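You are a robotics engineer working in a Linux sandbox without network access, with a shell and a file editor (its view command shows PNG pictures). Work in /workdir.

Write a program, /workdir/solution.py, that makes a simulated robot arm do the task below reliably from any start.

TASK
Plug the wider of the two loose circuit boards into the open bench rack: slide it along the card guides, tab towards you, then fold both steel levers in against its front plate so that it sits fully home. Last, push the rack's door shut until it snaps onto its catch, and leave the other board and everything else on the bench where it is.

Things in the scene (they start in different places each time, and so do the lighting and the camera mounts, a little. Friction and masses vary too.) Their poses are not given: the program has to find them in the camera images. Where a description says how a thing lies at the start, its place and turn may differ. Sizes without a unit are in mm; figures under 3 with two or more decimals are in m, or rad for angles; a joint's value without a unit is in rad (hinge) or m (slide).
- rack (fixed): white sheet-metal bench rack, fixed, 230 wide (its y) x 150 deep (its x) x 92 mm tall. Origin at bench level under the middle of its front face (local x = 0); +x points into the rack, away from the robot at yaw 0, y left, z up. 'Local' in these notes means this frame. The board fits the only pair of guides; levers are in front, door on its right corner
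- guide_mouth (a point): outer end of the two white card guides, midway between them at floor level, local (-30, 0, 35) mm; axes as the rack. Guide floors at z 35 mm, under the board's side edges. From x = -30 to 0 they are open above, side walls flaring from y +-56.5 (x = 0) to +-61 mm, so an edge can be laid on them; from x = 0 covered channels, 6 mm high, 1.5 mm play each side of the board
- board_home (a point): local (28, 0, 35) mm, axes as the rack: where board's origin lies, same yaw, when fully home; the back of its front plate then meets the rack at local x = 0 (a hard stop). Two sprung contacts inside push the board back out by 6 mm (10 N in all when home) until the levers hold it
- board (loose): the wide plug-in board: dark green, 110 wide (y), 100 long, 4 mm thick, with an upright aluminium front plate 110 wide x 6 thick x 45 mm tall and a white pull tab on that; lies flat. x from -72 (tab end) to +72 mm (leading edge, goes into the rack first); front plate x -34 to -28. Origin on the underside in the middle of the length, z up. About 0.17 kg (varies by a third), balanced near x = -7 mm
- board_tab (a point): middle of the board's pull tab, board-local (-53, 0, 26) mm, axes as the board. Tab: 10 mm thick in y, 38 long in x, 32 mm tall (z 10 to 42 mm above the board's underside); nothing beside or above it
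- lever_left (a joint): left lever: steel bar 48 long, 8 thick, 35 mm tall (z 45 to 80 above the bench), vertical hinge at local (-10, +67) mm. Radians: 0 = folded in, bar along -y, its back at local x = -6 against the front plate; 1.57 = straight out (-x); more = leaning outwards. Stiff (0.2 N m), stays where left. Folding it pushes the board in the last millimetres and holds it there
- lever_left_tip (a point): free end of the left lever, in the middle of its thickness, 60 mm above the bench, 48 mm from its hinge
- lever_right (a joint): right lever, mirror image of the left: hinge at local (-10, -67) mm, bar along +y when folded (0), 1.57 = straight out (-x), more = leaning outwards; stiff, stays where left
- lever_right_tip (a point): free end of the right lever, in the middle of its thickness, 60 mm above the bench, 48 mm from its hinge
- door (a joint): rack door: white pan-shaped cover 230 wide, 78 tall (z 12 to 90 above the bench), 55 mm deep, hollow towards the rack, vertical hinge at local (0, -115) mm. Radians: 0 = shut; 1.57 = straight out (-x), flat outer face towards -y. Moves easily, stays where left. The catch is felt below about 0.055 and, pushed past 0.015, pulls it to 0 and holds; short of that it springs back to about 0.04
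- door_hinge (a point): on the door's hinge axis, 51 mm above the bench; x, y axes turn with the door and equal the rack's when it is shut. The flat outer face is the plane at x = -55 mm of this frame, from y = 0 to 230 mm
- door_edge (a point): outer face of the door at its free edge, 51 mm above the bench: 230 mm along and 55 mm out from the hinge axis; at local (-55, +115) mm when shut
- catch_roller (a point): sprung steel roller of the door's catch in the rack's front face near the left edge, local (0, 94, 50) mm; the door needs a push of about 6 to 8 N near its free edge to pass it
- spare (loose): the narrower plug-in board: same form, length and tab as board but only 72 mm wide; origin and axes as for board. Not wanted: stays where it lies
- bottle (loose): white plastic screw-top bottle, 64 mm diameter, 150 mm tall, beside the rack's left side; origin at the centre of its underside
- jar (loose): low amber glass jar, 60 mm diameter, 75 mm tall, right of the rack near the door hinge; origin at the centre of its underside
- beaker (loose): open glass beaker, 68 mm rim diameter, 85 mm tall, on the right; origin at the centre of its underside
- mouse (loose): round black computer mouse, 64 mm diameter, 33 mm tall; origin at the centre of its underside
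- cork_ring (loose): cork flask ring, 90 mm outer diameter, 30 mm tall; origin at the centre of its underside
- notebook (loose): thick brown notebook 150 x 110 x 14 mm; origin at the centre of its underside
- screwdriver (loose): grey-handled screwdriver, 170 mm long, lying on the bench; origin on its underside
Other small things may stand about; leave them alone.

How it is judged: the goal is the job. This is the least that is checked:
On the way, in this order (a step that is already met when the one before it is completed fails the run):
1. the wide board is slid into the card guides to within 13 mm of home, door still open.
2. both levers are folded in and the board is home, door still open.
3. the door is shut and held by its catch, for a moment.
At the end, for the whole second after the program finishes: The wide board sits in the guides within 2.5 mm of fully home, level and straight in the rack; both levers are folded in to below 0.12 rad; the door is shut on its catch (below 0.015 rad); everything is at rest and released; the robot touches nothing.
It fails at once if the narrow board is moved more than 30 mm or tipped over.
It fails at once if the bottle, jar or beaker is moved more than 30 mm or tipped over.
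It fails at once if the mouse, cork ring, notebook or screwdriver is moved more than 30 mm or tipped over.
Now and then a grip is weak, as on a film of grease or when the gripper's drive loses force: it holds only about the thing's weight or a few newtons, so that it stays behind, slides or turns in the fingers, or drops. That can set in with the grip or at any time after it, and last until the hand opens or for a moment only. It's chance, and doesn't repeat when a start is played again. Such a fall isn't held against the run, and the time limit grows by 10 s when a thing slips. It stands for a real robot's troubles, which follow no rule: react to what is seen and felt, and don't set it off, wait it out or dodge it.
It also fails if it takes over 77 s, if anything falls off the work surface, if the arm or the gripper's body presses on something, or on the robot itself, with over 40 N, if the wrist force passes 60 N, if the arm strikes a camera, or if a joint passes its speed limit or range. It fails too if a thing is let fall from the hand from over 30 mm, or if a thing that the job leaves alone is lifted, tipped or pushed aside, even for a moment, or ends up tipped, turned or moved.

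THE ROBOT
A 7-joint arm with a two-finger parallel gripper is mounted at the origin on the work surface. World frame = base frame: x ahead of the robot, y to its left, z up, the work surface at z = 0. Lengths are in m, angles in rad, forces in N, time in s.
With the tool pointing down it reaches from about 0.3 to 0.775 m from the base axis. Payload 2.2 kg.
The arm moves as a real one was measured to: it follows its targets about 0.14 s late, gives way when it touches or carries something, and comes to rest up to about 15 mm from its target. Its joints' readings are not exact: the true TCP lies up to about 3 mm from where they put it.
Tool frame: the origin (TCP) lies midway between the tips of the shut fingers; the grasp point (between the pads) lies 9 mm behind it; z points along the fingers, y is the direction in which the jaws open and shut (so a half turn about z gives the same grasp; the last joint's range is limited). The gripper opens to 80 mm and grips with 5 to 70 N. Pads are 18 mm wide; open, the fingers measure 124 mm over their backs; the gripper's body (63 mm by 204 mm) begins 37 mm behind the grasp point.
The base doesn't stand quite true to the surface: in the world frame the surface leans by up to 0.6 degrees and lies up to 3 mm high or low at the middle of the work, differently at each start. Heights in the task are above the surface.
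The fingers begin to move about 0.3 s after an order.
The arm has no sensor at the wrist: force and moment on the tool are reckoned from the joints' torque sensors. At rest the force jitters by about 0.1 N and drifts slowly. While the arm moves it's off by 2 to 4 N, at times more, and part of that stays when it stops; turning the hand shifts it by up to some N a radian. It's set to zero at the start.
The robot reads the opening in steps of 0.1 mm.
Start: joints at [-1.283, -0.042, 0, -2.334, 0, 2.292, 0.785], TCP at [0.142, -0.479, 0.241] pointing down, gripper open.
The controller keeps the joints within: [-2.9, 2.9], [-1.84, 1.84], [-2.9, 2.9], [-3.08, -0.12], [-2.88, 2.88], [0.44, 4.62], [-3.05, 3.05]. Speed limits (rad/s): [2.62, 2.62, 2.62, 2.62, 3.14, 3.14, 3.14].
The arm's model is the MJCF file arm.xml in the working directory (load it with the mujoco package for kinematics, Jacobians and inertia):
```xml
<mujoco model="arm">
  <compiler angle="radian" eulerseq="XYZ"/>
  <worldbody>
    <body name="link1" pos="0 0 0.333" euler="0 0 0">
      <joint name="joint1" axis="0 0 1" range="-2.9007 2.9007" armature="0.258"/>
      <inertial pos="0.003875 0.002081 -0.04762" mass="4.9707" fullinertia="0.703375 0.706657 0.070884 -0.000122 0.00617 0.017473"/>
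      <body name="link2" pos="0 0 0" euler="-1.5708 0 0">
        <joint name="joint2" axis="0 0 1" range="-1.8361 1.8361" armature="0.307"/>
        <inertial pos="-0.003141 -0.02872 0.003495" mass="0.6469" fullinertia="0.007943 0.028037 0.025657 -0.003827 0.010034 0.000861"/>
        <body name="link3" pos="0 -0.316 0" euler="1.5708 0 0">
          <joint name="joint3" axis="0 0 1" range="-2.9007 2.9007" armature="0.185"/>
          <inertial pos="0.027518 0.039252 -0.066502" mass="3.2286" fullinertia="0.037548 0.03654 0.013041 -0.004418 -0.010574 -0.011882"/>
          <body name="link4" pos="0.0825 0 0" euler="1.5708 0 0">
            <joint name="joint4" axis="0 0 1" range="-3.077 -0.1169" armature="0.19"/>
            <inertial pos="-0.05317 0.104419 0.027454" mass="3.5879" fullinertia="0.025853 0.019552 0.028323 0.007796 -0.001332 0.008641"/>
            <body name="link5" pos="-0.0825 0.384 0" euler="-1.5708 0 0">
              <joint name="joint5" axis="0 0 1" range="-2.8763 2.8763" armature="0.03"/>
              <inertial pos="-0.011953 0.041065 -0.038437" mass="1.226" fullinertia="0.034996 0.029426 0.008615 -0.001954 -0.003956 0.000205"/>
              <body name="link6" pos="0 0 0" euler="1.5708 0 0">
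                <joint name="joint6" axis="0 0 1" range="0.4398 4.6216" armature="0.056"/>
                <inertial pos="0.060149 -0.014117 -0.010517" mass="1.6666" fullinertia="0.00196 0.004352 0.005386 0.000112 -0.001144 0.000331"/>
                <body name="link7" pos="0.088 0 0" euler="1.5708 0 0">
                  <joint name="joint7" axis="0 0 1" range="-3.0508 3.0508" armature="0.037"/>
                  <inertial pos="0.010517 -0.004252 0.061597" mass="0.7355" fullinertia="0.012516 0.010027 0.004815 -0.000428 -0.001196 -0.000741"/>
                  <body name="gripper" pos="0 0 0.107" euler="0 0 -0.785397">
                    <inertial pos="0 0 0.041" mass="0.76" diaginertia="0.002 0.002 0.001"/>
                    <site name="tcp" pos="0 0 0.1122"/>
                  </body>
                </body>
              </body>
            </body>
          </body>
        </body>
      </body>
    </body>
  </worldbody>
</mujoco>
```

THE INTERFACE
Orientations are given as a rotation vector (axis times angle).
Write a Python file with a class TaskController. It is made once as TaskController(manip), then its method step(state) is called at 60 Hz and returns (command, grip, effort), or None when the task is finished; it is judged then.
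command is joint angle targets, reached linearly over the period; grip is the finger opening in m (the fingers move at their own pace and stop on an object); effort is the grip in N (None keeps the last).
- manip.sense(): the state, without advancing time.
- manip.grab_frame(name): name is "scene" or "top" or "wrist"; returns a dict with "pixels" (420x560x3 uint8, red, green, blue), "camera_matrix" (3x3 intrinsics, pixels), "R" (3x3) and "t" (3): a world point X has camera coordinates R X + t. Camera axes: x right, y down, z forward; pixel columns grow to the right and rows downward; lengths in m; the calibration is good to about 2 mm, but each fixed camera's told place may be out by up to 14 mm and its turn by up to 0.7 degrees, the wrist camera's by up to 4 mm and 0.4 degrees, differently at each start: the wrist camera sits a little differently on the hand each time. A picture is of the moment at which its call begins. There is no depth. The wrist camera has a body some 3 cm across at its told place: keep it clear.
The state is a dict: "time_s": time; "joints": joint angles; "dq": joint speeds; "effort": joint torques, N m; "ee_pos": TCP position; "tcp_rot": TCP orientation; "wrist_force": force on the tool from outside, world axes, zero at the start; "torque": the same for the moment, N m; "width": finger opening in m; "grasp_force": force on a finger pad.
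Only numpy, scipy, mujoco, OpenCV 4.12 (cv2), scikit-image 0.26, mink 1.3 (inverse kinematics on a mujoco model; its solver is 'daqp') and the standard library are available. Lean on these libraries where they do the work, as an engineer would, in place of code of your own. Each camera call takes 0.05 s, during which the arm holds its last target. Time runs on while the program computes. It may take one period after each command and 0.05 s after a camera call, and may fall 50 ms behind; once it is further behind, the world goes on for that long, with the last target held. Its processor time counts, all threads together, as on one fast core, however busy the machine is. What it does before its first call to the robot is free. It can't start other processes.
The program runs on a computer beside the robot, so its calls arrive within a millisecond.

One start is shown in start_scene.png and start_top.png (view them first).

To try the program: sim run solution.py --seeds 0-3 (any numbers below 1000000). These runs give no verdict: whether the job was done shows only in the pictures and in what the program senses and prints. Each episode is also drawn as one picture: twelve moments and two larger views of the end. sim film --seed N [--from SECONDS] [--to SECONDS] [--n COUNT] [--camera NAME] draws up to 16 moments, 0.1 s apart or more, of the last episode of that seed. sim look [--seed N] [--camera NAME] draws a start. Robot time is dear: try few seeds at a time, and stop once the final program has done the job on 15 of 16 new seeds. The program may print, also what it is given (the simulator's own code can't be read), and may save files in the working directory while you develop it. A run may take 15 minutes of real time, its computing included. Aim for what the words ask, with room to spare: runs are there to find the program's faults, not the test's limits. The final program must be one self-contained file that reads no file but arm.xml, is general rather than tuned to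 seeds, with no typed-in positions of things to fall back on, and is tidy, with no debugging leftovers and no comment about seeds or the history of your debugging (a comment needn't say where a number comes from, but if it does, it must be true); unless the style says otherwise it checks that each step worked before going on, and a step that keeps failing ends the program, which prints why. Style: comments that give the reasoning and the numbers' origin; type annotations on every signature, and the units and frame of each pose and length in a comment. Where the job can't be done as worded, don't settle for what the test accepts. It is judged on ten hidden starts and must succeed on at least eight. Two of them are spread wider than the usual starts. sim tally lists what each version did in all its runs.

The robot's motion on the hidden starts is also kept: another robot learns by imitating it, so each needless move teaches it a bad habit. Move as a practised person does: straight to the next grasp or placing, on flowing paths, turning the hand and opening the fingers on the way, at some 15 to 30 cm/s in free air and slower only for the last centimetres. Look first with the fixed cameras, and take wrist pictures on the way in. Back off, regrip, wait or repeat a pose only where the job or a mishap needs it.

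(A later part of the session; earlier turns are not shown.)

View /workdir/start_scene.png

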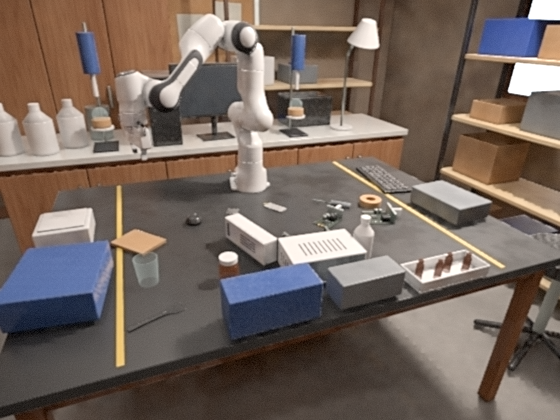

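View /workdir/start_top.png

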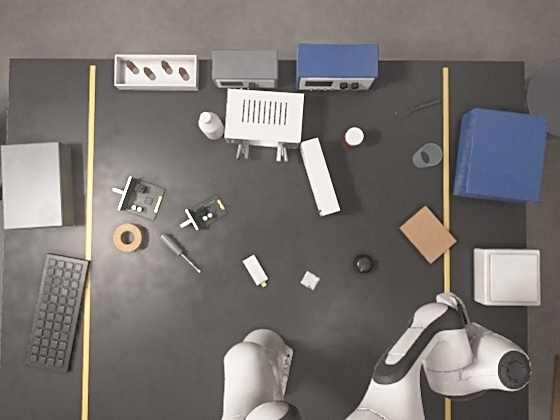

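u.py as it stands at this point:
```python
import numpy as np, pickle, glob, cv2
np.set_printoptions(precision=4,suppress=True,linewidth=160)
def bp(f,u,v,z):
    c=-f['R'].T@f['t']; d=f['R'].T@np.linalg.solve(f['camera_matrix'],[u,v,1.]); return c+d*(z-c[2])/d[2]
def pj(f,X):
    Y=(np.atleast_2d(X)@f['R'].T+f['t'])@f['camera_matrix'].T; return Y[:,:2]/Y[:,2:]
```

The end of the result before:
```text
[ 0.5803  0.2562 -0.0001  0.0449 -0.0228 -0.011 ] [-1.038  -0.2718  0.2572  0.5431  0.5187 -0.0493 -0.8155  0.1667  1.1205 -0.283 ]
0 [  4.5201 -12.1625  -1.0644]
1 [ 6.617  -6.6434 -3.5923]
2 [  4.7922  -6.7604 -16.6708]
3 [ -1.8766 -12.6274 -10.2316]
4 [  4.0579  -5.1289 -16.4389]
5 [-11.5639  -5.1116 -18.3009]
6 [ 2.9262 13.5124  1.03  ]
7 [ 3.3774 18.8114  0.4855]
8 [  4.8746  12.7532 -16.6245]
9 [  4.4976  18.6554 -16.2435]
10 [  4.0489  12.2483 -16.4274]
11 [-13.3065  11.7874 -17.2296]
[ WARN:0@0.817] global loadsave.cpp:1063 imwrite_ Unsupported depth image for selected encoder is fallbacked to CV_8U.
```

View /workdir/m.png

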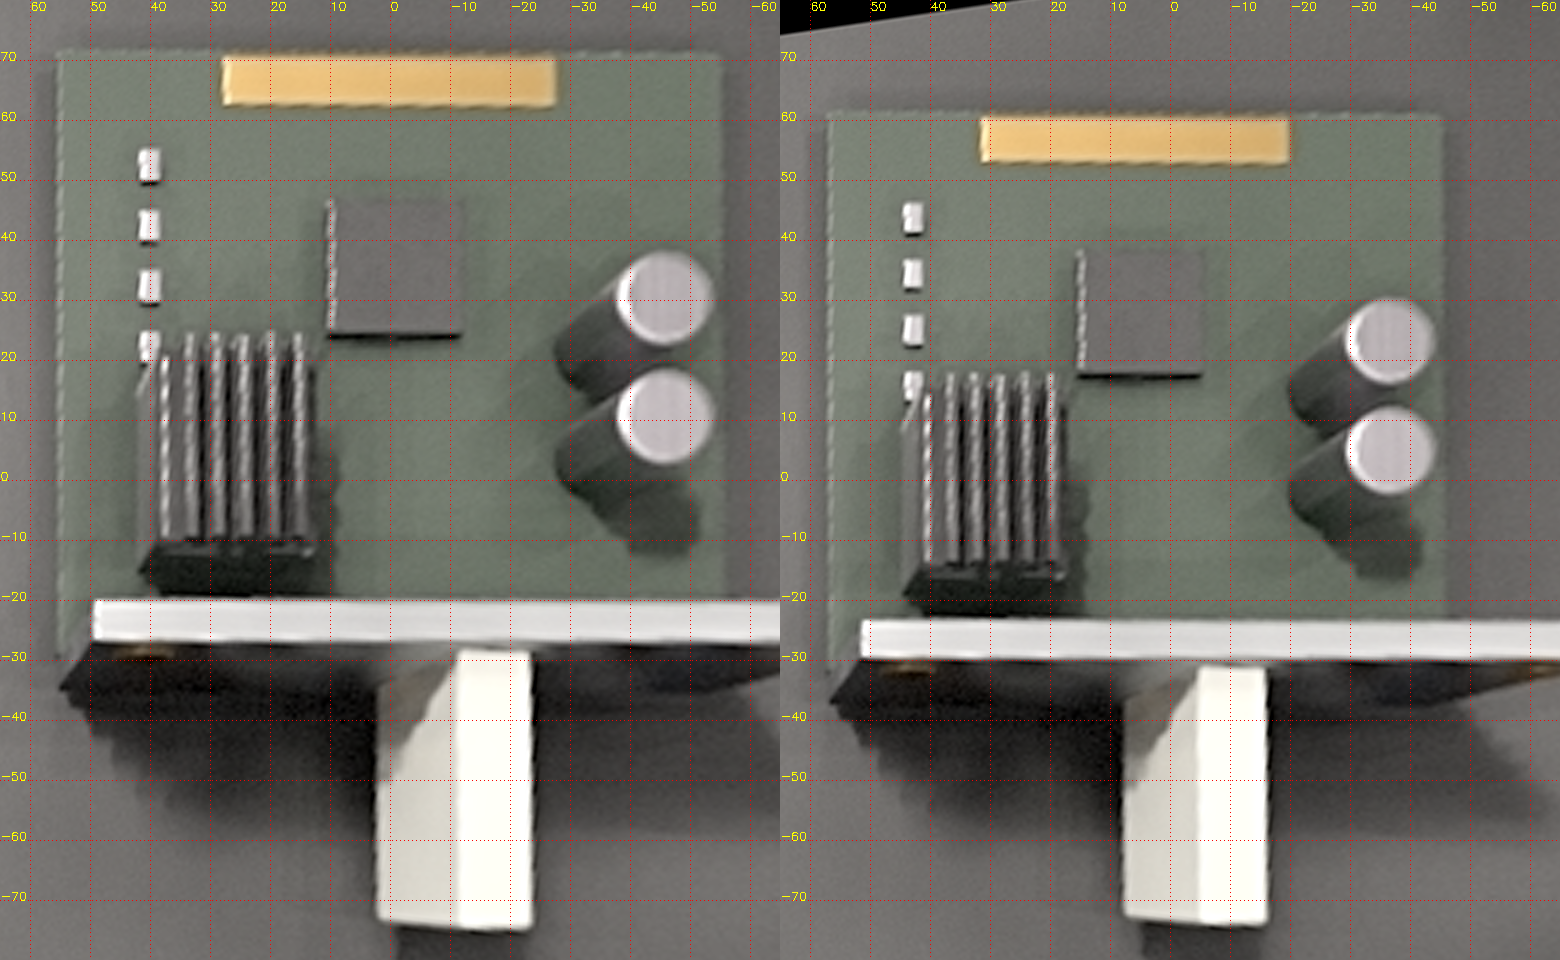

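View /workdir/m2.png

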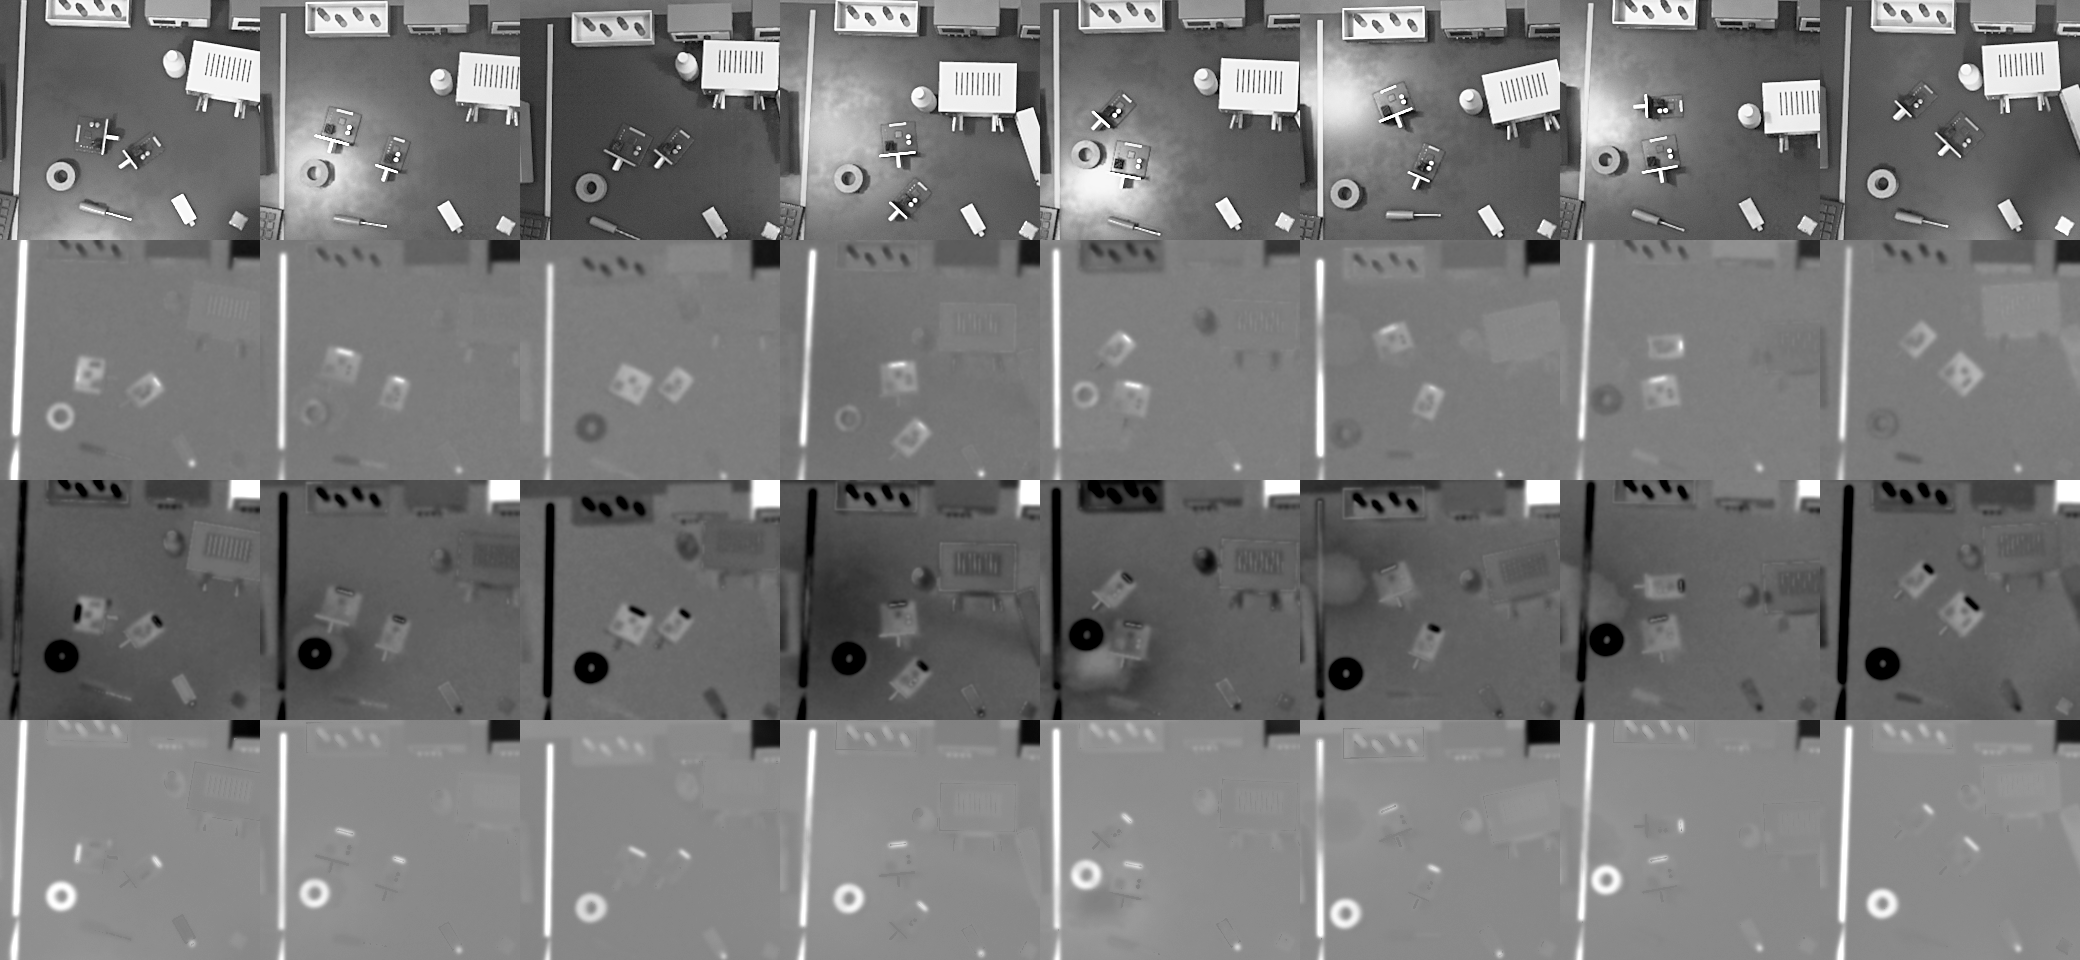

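```bash
cd /workdir; cat > p_head.py <<'E'
"""Plug the wide board into the rack, fold both levers and shut the door.

Units are m, rad, N and s. Frames: "world" is the robot's base frame, "rack" and "board" are
the local frames of the task description, "tool" has its origin at the TCP. A *pose* is the
vector (x, y, z, yaw, pitch, roll), a *transform* the same thing as a 4x4 matrix.

The top camera finds everything roughly; the wrist camera measures the rack and the board on
the way in. Both fit the edges of known shapes to the picture. The job is written as a
generator that yields once per control period, while a smoothed path keeps the arm moving.
"""
from __future__ import annotations

from collections import deque
from dataclasses import dataclass
from itertools import product
from typing import Any, Callable, Generator, Iterable, Sequence

import cv2
import mink
import mujoco
import numpy as np
from scipy.interpolate import make_interp_spline
from scipy.spatial.transform import Rotation

cv2.setNumThreads(1)

Array = np.ndarray
Steps = Generator[None, None, Any]  # a piece of the job; yields once per control period
MM = 1e-3
PERIOD = 1 / 60  # s
CAMERA_TIME = 0.05  # s for which a camera call holds the arm's target


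class JobFailed(Exception):
    """A step cannot be done; the message says why."""


# ------------------------------------------------------------------------------ geometry

def transform(pose: Sequence[float]) -> Array:
    """4x4 matrix of a pose (m, rad); angles left off the end are zero."""
    yaw, pitch, roll = (*pose[3:6], 0.0, 0.0, 0.0)[:3]
    matrix = np.eye(4)
    matrix[:3, :3] = Rotation.from_euler("ZYX", (yaw, pitch, roll)).as_matrix()
    matrix[:3, 3] = pose[:3]
    return matrix


def pose_of(matrix: Array, near_yaw: float) -> Array:
    """Pose (m, rad) of a 4x4 matrix, with the yaw taken within half a turn of near_yaw."""
    yaw, pitch, roll = Rotation.from_matrix(matrix[:3, :3]).as_euler("ZYX")
    return np.r_[matrix[:3, 3], near_yaw + wrap(yaw - near_yaw), pitch, roll]


def wrap(angle: float) -> float:
    """The same angle within half a turn of zero, rad."""
    return (angle + np.pi) % (2 * np.pi) - np.pi


def apply(matrix: Array, points: Array | Sequence[float]) -> Array:
    """Points (..., 3), m, carried from a transform's own frame into its parent frame."""
    return np.asarray(points) @ matrix[:3, :3].T + matrix[:3, 3]


def place_level(poses: Array, points: Array) -> Array:
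    """Local points (n, 3) at each level pose (..., x y z yaw): (..., n, 3), m, parent frame."""
    x, y, z, yaw = (poses[..., i, None].astype(np.float32) for i in range(4))
    px, py, pz = points.astype(np.float32).T
    cos, sin = np.cos(yaw), np.sin(yaw)
    return np.stack([x + cos * px - sin * py, y + sin * px + cos * py, z + pz], axis=-1)


def grid(*axes: Iterable[float]) -> Array:
    """Every combination of the axes' values, one per row."""
    return np.array(list(product(*axes)), dtype=float)


E
cat > p_vis.py <<'E'
# ------------------------------------------------------------------------------ shapes
# Shapes are typed in mm, each in its own frame. Sizes that the task does not give (vent
# slots, guide floors, connector, capacitors, fingertips) were measured in camera pictures.

BRIGHT, GREEN = 0, 1  # the picture channel in which an edge shows


@dataclass
class Edges:
    """Samples along a shape's edges, in the shape's frame."""

    points: Array  # (n, 3), m
    inward: Array  # (n, 3) unit vectors across the edge, to the side where the channel is higher
    along: Array  # (n, 3) unit vectors along the edge
    channel: Array  # (n,)

    def __add__(self, other: Edges) -> Edges:
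        return Edges(*(np.concatenate(pair) for pair in zip(vars(self).values(),
                                                            vars(other).values())))

    def moved(self, matrix: Array) -> Edges:
        """The same edges in the transform's parent frame."""
        turn = matrix[:3, :3].T
        return Edges(apply(matrix, self.points), self.inward @ turn, self.along @ turn,
                     self.channel)


def line(start: Sequence[float], end: Sequence[float], inward: Sequence[float], step: float,
         channel: int = BRIGHT) -> Edges:
    """A straight edge from start to end, sampled about every `step` (all mm)."""
    span = np.subtract(end, start, dtype=float)
    length = np.linalg.norm(span)
    count = max(2, round(length / step))
    share = (np.arange(count)[:, None] + 0.5) / count
    return Edges((start + share * span) * MM, np.tile(np.array(inward, float), (count, 1)),
                 np.tile(span / length, (count, 1)), np.full(count, channel))


def joined(parts: Sequence[Edges]) -> Edges:
    """Several edges as one shape."""
    return sum(parts[1:], parts[0])


def rectangle(x0: float, x1: float, y0: float, y1: float, z: float, step: float,
              sides: str = "xXyY", channel: int = BRIGHT, sign: int = 1) -> Edges:
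    """Edges of a level face (mm). `sides` picks the low (x, y) and high (X, Y) ones; sign is
    -1 for a face darker than its surroundings."""
    corners = {"x": ((x0, y0, z), (x0, y1, z), (sign, 0, 0)),
               "X": ((x1, y0, z), (x1, y1, z), (-sign, 0, 0)),
               "y": ((x0, y0, z), (x1, y0, z), (0, sign, 0)),
               "Y": ((x0, y1, z), (x1, y1, z), (0, -sign, 0))}
    return joined([line(*corners[side], step, channel) for side in sides])


def circle(centre: Sequence[float], radius: float, count: int) -> Edges:
    """Rim of a bright level disc (mm)."""
    angle = np.linspace(0, 2 * np.pi, count, endpoint=False)
    out = np.c_[np.cos(angle), np.sin(angle), np.zeros(count)]
    return Edges((centre + radius * out) * MM, -out, np.cross((0, 0, 1), out),
                 np.full(count, BRIGHT))


def board_edges(width: float, step: float) -> Edges:
    """A board of this width (mm), board frame: laminate, plate, tab and gold connector."""
    half = width / 2
    return joined([rectangle(-20, 72, -half, half, 4, step, "XyY", GREEN),
                   rectangle(-34, -28, -half, half, 45, step),
                   rectangle(-72, -36, -5, 5, 42, step / 2, "xyY"),
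                   rectangle(63, 71, -half / 2, half / 2, 4.5, step)])


def finger_edges(opening: float) -> Edges:
    """The white strip beside each black pad, tool frame, for a finger opening in m."""
    parts = []
    for side in (-1, 1):
        pad, back = (side * (opening / MM / 2 + y) for y in (9.4, 15.1))
        parts += [line((8.3, pad, -1.5), (8.3, pad, -15), (0, side, 0), 1.2),
                  line((8.3, back, -1.5), (8.3, back, -15), (0, -side, 0), 2),
                  line((8.3, pad + side, 0), (8.3, back - side, 0), (0, 0, -1), 0.6)]
    return joined(parts)


BOARD_COARSE, SPARE_COARSE = board_edges(110, 12), board_edges(72, 12)
BOARD = board_edges(110, 5)
RACK_TOP = rectangle(0, 150, -115, 115, 92, 8)
VENTS = joined([rectangle(52, 113, y - 2, y + 2, 92, 20, "yY", sign=-1)
                for y in range(-64, 65, 16)])
RACK = RACK_TOP + VENTS
DOOR = rectangle(-55, 0, 0, 230, 90, 8, "xXY")  # top face, in the door's frame
LEVER = rectangle(12, 48, -4, 4, 80, 3, "XyY")  # top face; x runs from the hinge to the tip
BOTTLE = circle((0, 0, 75), 32, 32)  # its outline from above, drawn at half its height

LEFT, RIGHT = 1, -1  # a lever's side: the sign of its y in the rack frame


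def door_frame(angle: float) -> Array:
    """Transform of the door at this angle (rad) in the rack frame, origin on the bench."""
    return transform((0, -115 * MM, 0, angle))


def lever_frame(side: int, angle: float) -> Array:
    """Transform of a lever at this angle (rad) in the rack frame, origin on the bench."""
    return transform((-10 * MM, side * 67 * MM, 0, -side * (np.pi / 2 + angle)))


# ------------------------------------------------------------------------------ vision

class View:
    """One picture, with the camera's place in the world frame."""

    FULL_CONTRAST = 40.0  # channel step from which an edge counts as wholly seen

    def __init__(self, frame: dict[str, Array]) -> None:
        self.intrinsics = frame["camera_matrix"]
        self.rotation = frame["R"]
        self.centre = -frame["R"].T @ frame["t"]  # m, world frame
        self.rgb = frame["pixels"].astype(np.float32)
        self.height, self.width = self.rgb.shape[:2]
        bright = cv2.transform(self.rgb, np.full((1, 3), 1 / 3))
        # The laminate is only some 6 levels greener than the bench, but stays so in glare.
        green = cv2.transform(self.rgb, 8 * np.array([[-0.5, 1, -0.5]]))
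        self.bright = cv2.GaussianBlur(bright, (0, 0), 0.6)
        self.green = cv2.GaussianBlur(green, (0, 0), 1.0)
        self._channels = np.vstack([self.bright, self.green])

    def project(self, points: Array) -> Array:
        """Pixels (..., 2) of world points (..., 3), m."""
        matrix = (self.intrinsics @ self.rotation).astype(points.dtype)
        rays = (points - self.centre.astype(points.dtype)) @ matrix.T
        return rays[..., :2] / np.maximum(rays[..., 2:], 1e-3)

    def on_plane(self, pixels: Array, height: float) -> Array:
        """World points (n, 3), m, at the given world height that are seen at pixels (n, 2)."""
        rays = np.c_[pixels, np.ones(len(pixels))] @ np.linalg.inv(self.intrinsics).T
        rays = rays @ self.rotation
        return self.centre + rays * (height - self.centre[2]) / rays[:, 2:]

    def shows(self, pixels: Array) -> Array:
        """Which pixels lie inside the picture."""
        u, v = pixels[..., 0], pixels[..., 1]
        return (u > 1) & (v > 1) & (u < self.width - 2) & (v < self.height - 2)

    def read(self, pixels: Array, channel: Array) -> Array:
        """Channel values at pixels (rows, n, 2); NaN outside the picture."""
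        u, v = (pixels[..., i].astype(np.float32) for i in range(2))
        values = cv2.remap(self._channels, u, v + (channel * self.height).astype(np.float32),
                           cv2.INTER_LINEAR)
        return np.where(self.shows(pixels), values, np.nan)

    def match(self, shape: Edges, poses: Array, depth: float = 3 * MM) -> Array:
        """How well the shape fits at each level pose (x y z yaw, world frame), up to 1: the
        mean contrast between points `depth` (m) to either side of its edges."""
        inner, outer = (self.read(self.project(place_level(poses, shape.points + d * shape.inward)),
                                  shape.channel) for d in (depth, -depth))
        return np.nan_to_num(np.clip((inner - outer) / self.FULL_CONTRAST, -1, 1)).mean(axis=1)

    def search(self, shape: Edges, poses: Array, cell: Sequence[float]) -> tuple[Array, float]:
        """Best pose (world frame) and its match, from level poses on a grid whose cell is
        (m, m, rad): the best few are refined twice on ever finer grids."""
        around = grid((-1, 0, 1), (-1, 0, 1), (0,), (-1, 0, 1)) * (cell[0], cell[1], 0, cell[2])
        for keep, scale in ((24, 0.4), (4, 0.15)):
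            best = poses[np.argsort(-self.match(shape, poses))[:keep]]
            poses = (best[:, None] + scale * around).reshape(-1, 4)
        scores = self.match(shape, poses)
        return np.r_[poses[scores.argmax()], 0, 0], float(scores.max())

    def nearest_edges(self, edges: Edges, reach: int) -> tuple[Array, Array, Array, int]:
        """Looks across each sample of world-frame edges, `reach` pixels each way, for a step
        of the right sign. Returns the pixel found, the edge's normal in the picture, a weight
        (0 where there is none) and the number of samples in view."""
        at = self.project(edges.points)
        along = self.project(edges.points + MM * edges.along) - at
        normal = along[:, ::-1] * (1, -1) / (np.linalg.norm(along, axis=1, keepdims=True) + 1e-9)
        inward = self.project(edges.points + MM * edges.inward) - at
        normal *= np.sign(np.sum(normal * inward, axis=1, keepdims=True))
        offsets = np.arange(-reach - 2, reach + 3)
        profile = self.read(at + offsets[:, None, None] * normal, edges.channel)
        slope = np.nan_to_num(profile[2:] - profile[:-2])
        nearness = 1 - 0.5 * (offsets[2:-2, None] / reach) ** 2
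        peak = 1 + np.argmax(slope[1:-1] * nearness, axis=0)
        before, top, after = (slope[peak + i, np.arange(len(at))] for i in (-1, 0, 1))
        is_edge = (top > 8) & (top >= before) & (top >= after)
        fraction = 0.5 * (after - before) / np.maximum(2 * top - before - after, 1e-6)
        found = at + np.where(is_edge, offsets[peak + 1] + fraction, 0)[:, None] * normal
        weight = is_edge * np.minimum(top / self.FULL_CONTRAST, 1)
        return found, normal, weight, int(self.shows(at).sum())


def fit(views: Sequence[View], model: Callable[[Array], Edges], guess: Array, spread: Array,
        reaches: Sequence[int] = (8, 5, 3, 2, 2)) -> tuple[Array, float]:
    """Adjusts the parameters of a world-frame edge model to the pictures by robust
    Gauss-Newton steps; `spread` is how far each may lie from the guess (one sigma).

    Returns them, and the share of the samples in view that lie on an edge of the picture.
    """
    values, share = np.array(guess, float), 0.0
    for reach in reaches:
        edges = model(values)
        nudged = np.array([model(values + nudge).points for nudge in np.eye(len(values)) * 1e-5])
        hessian, gradient = np.diag(spread ** -2.0), (guess - values) / spread ** 2
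        hits = in_view = 0
        for view in views:
            found, normal, weight, count = view.nearest_edges(edges, reach)
            at = view.project(edges.points)
            miss = np.sum((found - at) * normal, axis=1)  # pixels
            jacobian = np.sum((view.project(nudged) - at) * normal, axis=2) / 1e-5
            hits, in_view = hits + np.sum((weight > 0) & (abs(miss) < 1.2)), in_view + count
            weight = weight / (1 + (miss / (0.35 * reach)) ** 2)
            hessian += (jacobian * weight) @ jacobian.T
            gradient += (jacobian * weight) @ miss
        values = values + np.linalg.solve(hessian, gradient)
        share = hits / max(in_view, 0.3 * len(edges.points) * len(views))
    return values, float(share)


def find_rack(top: View) -> Array:
    """Pose of the rack (world frame) from the top camera. Its vent slots are the only
    thin dark lines on a wide white ground."""
    closed = cv2.morphologyEx(top.bright, cv2.MORPH_CLOSE, np.ones((5, 5)))
    ground = cv2.erode(closed, np.ones((15, 15)))
    slots = cv2.blur((closed - top.bright) * ground ** 2, (25, 25))
    vents = top.on_plane(np.array([cv2.minMaxLoc(slots)[3]], float), 92 * MM)[0]
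    shifts = np.arange(-32, 33, 4) * MM
    poses = grid(vents[0] + shifts[4:-4], vents[1] + shifts, (0,), np.arange(-0.8, 0.81, 0.05))
    poses[:, :2] -= 82 * MM * np.c_[np.cos(poses[:, 3]), np.sin(poses[:, 3])]  # vents to origin
    outline = rectangle(0, 150, -115, 115, 92, 20) + VENTS
    pose, score = top.search(outline, poses, (4 * MM, 4 * MM, 0.05))
    if score < 0.5:
        raise JobFailed("the rack is not to be seen in the top picture")
    spread = np.array([0.01, 0.01, 1e-5, 0.05, 1e-5, 1e-5])
    return fit([top], lambda p: RACK.moved(transform(p)), pose, spread, (2, 2))[0]


def find_board(top: View, shape: Edges, avoid: Array | None = None) -> tuple[Array, float]:
    """Pose (world frame) and match of a board of this shape lying flat, from the top camera;
    the board at pose `avoid` is left out."""
    yellow = (top.rgb[..., 0] - top.rgb[..., 2]) > 30  # tape and cork also read as green
    blue = (top.rgb[..., 2] - top.rgb[..., 0]) > 10
    green = (top.green - np.median(top.green[::4, ::4]) > 20) & ~yellow & ~blue
    cover = cv2.blur(green.astype(np.float32), (19, 19))[::2, ::2]
    centres = top.on_plane(2.0 * np.argwhere(cover > 0.4)[:, ::-1], 4 * MM)
    if avoid is not None:
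        laminate = apply(transform(avoid), (22 * MM, 0, 0))
        centres = centres[np.linalg.norm(centres - laminate, axis=1) > 70 * MM]
    if not len(centres):
        return np.zeros(6), 0.0
    centres = centres[::len(centres) // 600 + 1]
    yaws = np.linspace(-np.pi, np.pi, 36, endpoint=False)
    poses = np.c_[np.repeat(centres[:, :2], len(yaws), axis=0), np.zeros(len(centres) * len(yaws)),
                  np.tile(yaws, len(centres))]
    poses[:, :2] -= 22 * MM * np.c_[np.cos(poses[:, 3]), np.sin(poses[:, 3])]  # laminate to origin
    return top.search(shape, poses, (6.5 * MM, 6.5 * MM, yaws[1] - yaws[0]))


def find_bottle(top: View, rack: Array) -> Array:
    """Foot of the bottle (m, world frame), which stands beside the rack's left side."""
    local = grid(np.arange(-40, 180, 5) * MM, np.arange(148, 270, 5) * MM, (0,))
    poses = np.c_[apply(transform(rack), local), np.zeros(len(local))]
    return top.search(BOTTLE, poses, (5 * MM, 5 * MM, 0))[0][:3]


def find_angle(views: Sequence[View], shape: Edges, frame: Callable[[float], Array],
               angles: Array) -> tuple[float, float]:
    """Angle (rad) and match of a hinged part; frame(angle) is its world transform."""
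    poses = np.array([pose_of(frame(angle), 0)[:4] for angle in angles])
    scores = np.mean([view.match(shape, poses, 2.5 * MM) for view in views], axis=0)
    angle, share = fit(views, lambda a: shape.moved(frame(a[0])), angles[[scores.argmax()]],
                       np.array([0.05]), (3, 2))
    return float(angle[0]), share


E
cat p_head.py p_vis.py > vis.py
cat > t_top.py <<'E'
from u import *
from vis import *
import time,sys
f0=pickle.load(open(sorted(glob.glob('data/s_*'))[0],'rb'))['top']
def draw(im,v,e,c,s=2):
    for p in v.project(e.points): cv2.circle(im,(int((p[0]+.5)*s),int((p[1]+.5)*s)),1,c,-1)
if __name__=='__main__':
  o=[]
  for s in range(10,50):
    f=dict(f0);im=cv2.imread(f'looks/{s}.png');f['pixels']=im[:,:,::-1].copy()
    t=time.time();v=View(f);r=find_rack(v);t1=time.time();b,sb=find_board(v,BOARD_COARSE);t2=time.time();sp,ss=find_board(v,SPARE_COARSE,b);bo=find_bottle(v,r)
    T=transform(r);d,sd=find_angle([v],DOOR,lambda a:T@door_frame(a),np.arange(1.2,2.9,.02))
    t3=time.time()
    _,s2=find_board(v,BOARD_COARSE,b)
    print(s,r[[0,1,3]],'b',b[[0,1,3]],'%.2f (%.2f) %.2f'%(sb,s2,ss),'bot',apply(np.linalg.inv(T),bo)[:2],'door %.2f %.2f'%(d,sd),'t %.3f %.3f %.3f'%(t1-t,t2-t1,t3-t2))
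    im=cv2.resize(im,None,fx=2,fy=2)
    for e,c in ((RACK.moved(T),(0,0,255)),(BOARD.moved(transform(b)),(0,0,255)),(SPARE_COARSE.moved(transform(sp)),(255,100,0)),(BOTTLE.moved(transform(bo)),(0,0,255)),(DOOR.moved(T@door_frame(d)),(0,0,255))):draw(im,v,e,c)
    o.append(cv2.resize(im[170:560,170:810],None,fx=.6,fy=.6,interpolation=cv2.INTER_AREA))
  cv2.imwrite('m.png',np.vstack([np.hstack(o[i:i+5]) for i in range(0,40,5)]))
E
python t_top.py
```

View /workdir/m.png

```text
10 [ 0.6503 -0.0831 -0.1583] b [0.5264 0.3158 1.4399] 0.79 (0.56) 0.80 bot [0.0804 0.1703] door 2.08 0.46 t 0.064 0.064 0.030
11 [ 0.65   -0.1114 -0.157 ] b [0.5541 0.178  0.    ] 0.74 (0.47) 0.73 bot [0.0581 0.1619] door 1.88 0.92 t 0.045 0.119 0.080
12 [ 0.6236 -0.0343 -0.1204] b [ 0.4717  0.4669 -0.9512] 0.30 (0.28) 0.35 bot [0.0561 0.1654] door 1.94 0.80 t 0.044 0.133 0.109
13 [ 0.6227 -0.1162 -0.069 ] b [ 0.5396  0.3805 -0.2443] 0.75 (0.56) 0.77 bot [0.0659 0.1703] door 1.98 0.77 t 0.041 0.061 0.036
14 [ 0.6183 -0.1727  0.1448] b [0.5919 0.1909 2.9932] 0.75 (0.53) 0.75 bot [0.0821 0.1685] door 1.88 0.88 t 0.040 0.094 0.084
15 [ 0.5936 -0.0844 -0.18  ] b [ 0.583   0.1977 -1.8937] 0.74 (0.50) 0.74 bot [0.0922 0.1621] door 1.96 0.66 t 0.044 0.049 0.026
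16 [ 0.667  -0.0714 -0.0188] b [ 0.4821  0.2852 -0.4276] 0.76 (0.51) 0.76 bot [0.0812 0.1688] door 1.85 0.74 t 0.040 0.075 0.039
17 [ 0.5723 -0.1847 -0.0471] b [ 0.4753  0.2415 -0.48  ] 0.79 (0.54) 0.77 bot [0.0938 0.1729] door 1.99 0.65 t 0.042 0.094 0.072
18 [ 0.6288 -0.0758 -0.1756] b [ 0.425   0.2605 -1.3701] 0.80 (0.50) 0.76 bot [0.0873 0.1714] door 1.81 0.29 t 0.043 0.065 0.067
19 [ 0.6413 -0.0613 -0.1583] b [ 0.501   0.2113 -0.6283] 0.75 (0.52) 0.74 bot [0.0774 0.1668] door 2.10 0.78 t 0.043 0.067 0.034
20 [ 0.6177 -0.0794  0.0214] b [ 0.4257  0.227  -2.618 ] 0.75 (0.51) 0.72 bot [0.048 0.16 ] door 1.90 0.83 t 0.043 0.067 0.032
21 [ 0.653  -0.0734 -0.1371] b [0.4713 0.1459 1.117 ] 0.77 (0.53) 0.72 bot [0.0557 0.1731] door 1.91 0.57 t 0.045 0.052 0.023
22 [ 0.6488 -0.0205  0.0833] b [0.5146 0.3145 2.6878] 0.80 (0.26) 0.30 bot [0.0607 0.1679] door 1.87 0.40 t 0.042 0.095 0.058
23 [ 0.608  -0.0645 -0.158 ] b [ 0.6193  0.325  -1.7017] 0.77 (0.54) 0.76 bot [0.0683 0.1655] door 1.86 0.98 t 0.046 0.062 0.028
24 [ 0.5965 -0.0045  0.0024] b [0.4984 0.2494 0.1047] 0.79 (0.56) 0.79 bot [0.0477 0.173 ] door 1.89 0.32 t 0.042 0.074 0.038
25 [ 0.5793 -0.1736 -0.0068] b [0.5729 0.3079 2.1904] 0.67 (0.52) 0.75 bot [0.083 0.161] door 2.03 0.97 t 0.043 0.092 0.113
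26 [ 0.6561 -0.0205  0.0787] b [ 0.52    0.1912 -0.7418] 0.77 (0.50) 0.72 bot [0.0707 0.1629] door 1.86 0.91 t 0.045 0.100 0.057
27 [ 0.6628  0.0013 -0.0788] b [0.5545 0.2574 2.3998] 0.78 (0.52) 0.77 bot [0.0913 0.1669] door 2.16 0.75 t 0.042 0.050 0.028
28 [ 0.5531 -0.1094 -0.1819] b [0.5311 0.2839 0.0262] 0.77 (0.35) 0.76 bot [0.0473 0.1705] door 2.15 0.82 t 0.043 0.098 0.113
29 [ 0.5854 -0.0721 -0.0373] b [ 0.4554  0.3469 -0.8988] 0.78 (0.54) 0.77 bot [0.09  0.168] door 2.03 0.52 t 0.046 0.087 0.116
30 [ 0.6201 -0.1361  0.0855] b [ 0.5494  0.2019 -1.7453] 0.78 (0.50) 0.74 bot [0.0622 0.167 ] door 2.14 0.77 t 0.046 0.065 0.031
31 [ 0.5392 -0.1207 -0.0201] b [ 0.5594  0.3072 -0.3927] 0.73 (0.52) 0.75 bot [0.0538 0.163 ] door 1.96 0.89 t 0.045 0.066 0.031
32 [ 0.6059 -0.0659 -0.0489] b [ 0.5962  0.4009 -0.7679] 0.56 (0.27) 0.33 bot [0.0869 0.1693] door 2.10 0.37 t 0.042 0.032 0.027
33 [ 0.6519 -0.1355 -0.0996] b [ 0.5361  0.305  -2.8885] 0.81 (0.54) 0.75 bot [0.0564 0.1669] door 2.07 0.71 t 0.044 0.101 0.116
34 [ 0.6633 -0.0846  0.0557] b [ 0.4769  0.3147 -1.0036] 0.75 (0.50) 0.73 bot [0.0538 0.1688] door 2.02 0.94 t 0.048 0.065 0.034
35 [ 0.6195 -0.1447  0.2132] b [0.4486 0.0969 1.6668] 0.74 (0.50) 0.70 bot [0.06  0.163] door 2.12 0.52 t 0.045 0.092 0.077
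36 [ 0.5553 -0.1617 -0.0404] b [0.5975 0.388  2.1206] 0.75 (0.52) 0.74 bot [0.0899 0.1642] door 1.89 0.82 t 0.048 0.056 0.028
37 [ 0.5574 -0.0827  0.1173] b [0.5009 0.2377 0.0698] 0.78 (0.53) 0.76 bot [0.0482 0.1695] door 1.98 0.54 t 0.044 0.084 0.045
38 [ 0.5945 -0.1774  0.0544] b [ 0.4528  0.0726 -2.4871] 0.75 (0.50) 0.69 bot [0.0782 0.1659] door 1.95 0.75 t 0.044 0.118 0.086
39 [ 0.5823  0.0171 -0.0517] b [0.5099 0.1575 0.2007] 0.73 (0.52) 0.75 bot [0.055 0.163] door 2.04 0.74 t 0.046 0.060 0.032
40 [ 0.5595 -0.1292 -0.1534] b [0.4579 0.0935 2.8187] 0.80 (0.55) 0.77 bot [0.0441 0.1636] door 2.00 0.62 t 0.044 0.093 0.047
41 [ 0.6387 -0.0385  0.1582] b [0.4661 0.1625 1.597 ] 0.76 (0.50) 0.74 bot [0.067  0.1715] door 1.91 0.75 t 0.044 0.063 0.030
42 [ 0.6703 -0.0348  0.0513] b [0.5347 0.2528 1.4224] 0.73 (0.52) 0.74 bot [0.0851 0.17  ] door 2.14 0.65 t 0.042 0.051 0.030
43 [ 0.5429 -0.1461  0.1292] b [ 0.4786  0.4591 -1.021 ] 0.74 (0.54) 0.79 bot [0.0549 0.1673] door 1.90 0.37 t 0.043 0.101 0.072
44 [ 0.588  -0.1041  0.2299] b [0.6196 0.3284 0.3927] 0.76 (0.56) 0.78 bot [0.0886 0.1655] door 1.94 0.58 t 0.043 0.077 0.118
45 [ 0.5755 -0.0927  0.1502] b [ 0.4313  0.1952 -1.2915] 0.77 (0.54) 0.75 bot [0.0694 0.1743] door 2.15 0.75 t 0.045 0.100 0.075
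46 [ 0.6639 -0.0042  0.0733] b [0.6034 0.2793 0.7243] 0.76 (0.53) 0.76 bot [0.0437 0.1718] door 1.90 0.66 t 0.048 0.117 0.080
47 [ 0.6186 -0.0573 -0.0833] b [0.6088 0.3714 0.2705] 0.78 (0.53) 0.78 bot [0.0918 0.1702] door 2.10 0.63 t 0.049 0.070 0.036
48 [ 0.5419 -0.1473  0.0671] b [1.0119 0.2579 0.    ] 0.29 (0.72) 0.65 bot [0.0608 0.1637] door 1.94 0.66 t 0.044 0.124 0.117
49 [ 0.6247 -0.0659  0.0818] b [0.5262 0.395  1.8413] 0.79 (0.53) 0.77 bot [0.0794 0.1693] door 1.94 0.49 t 0.047 0.043 0.025
```

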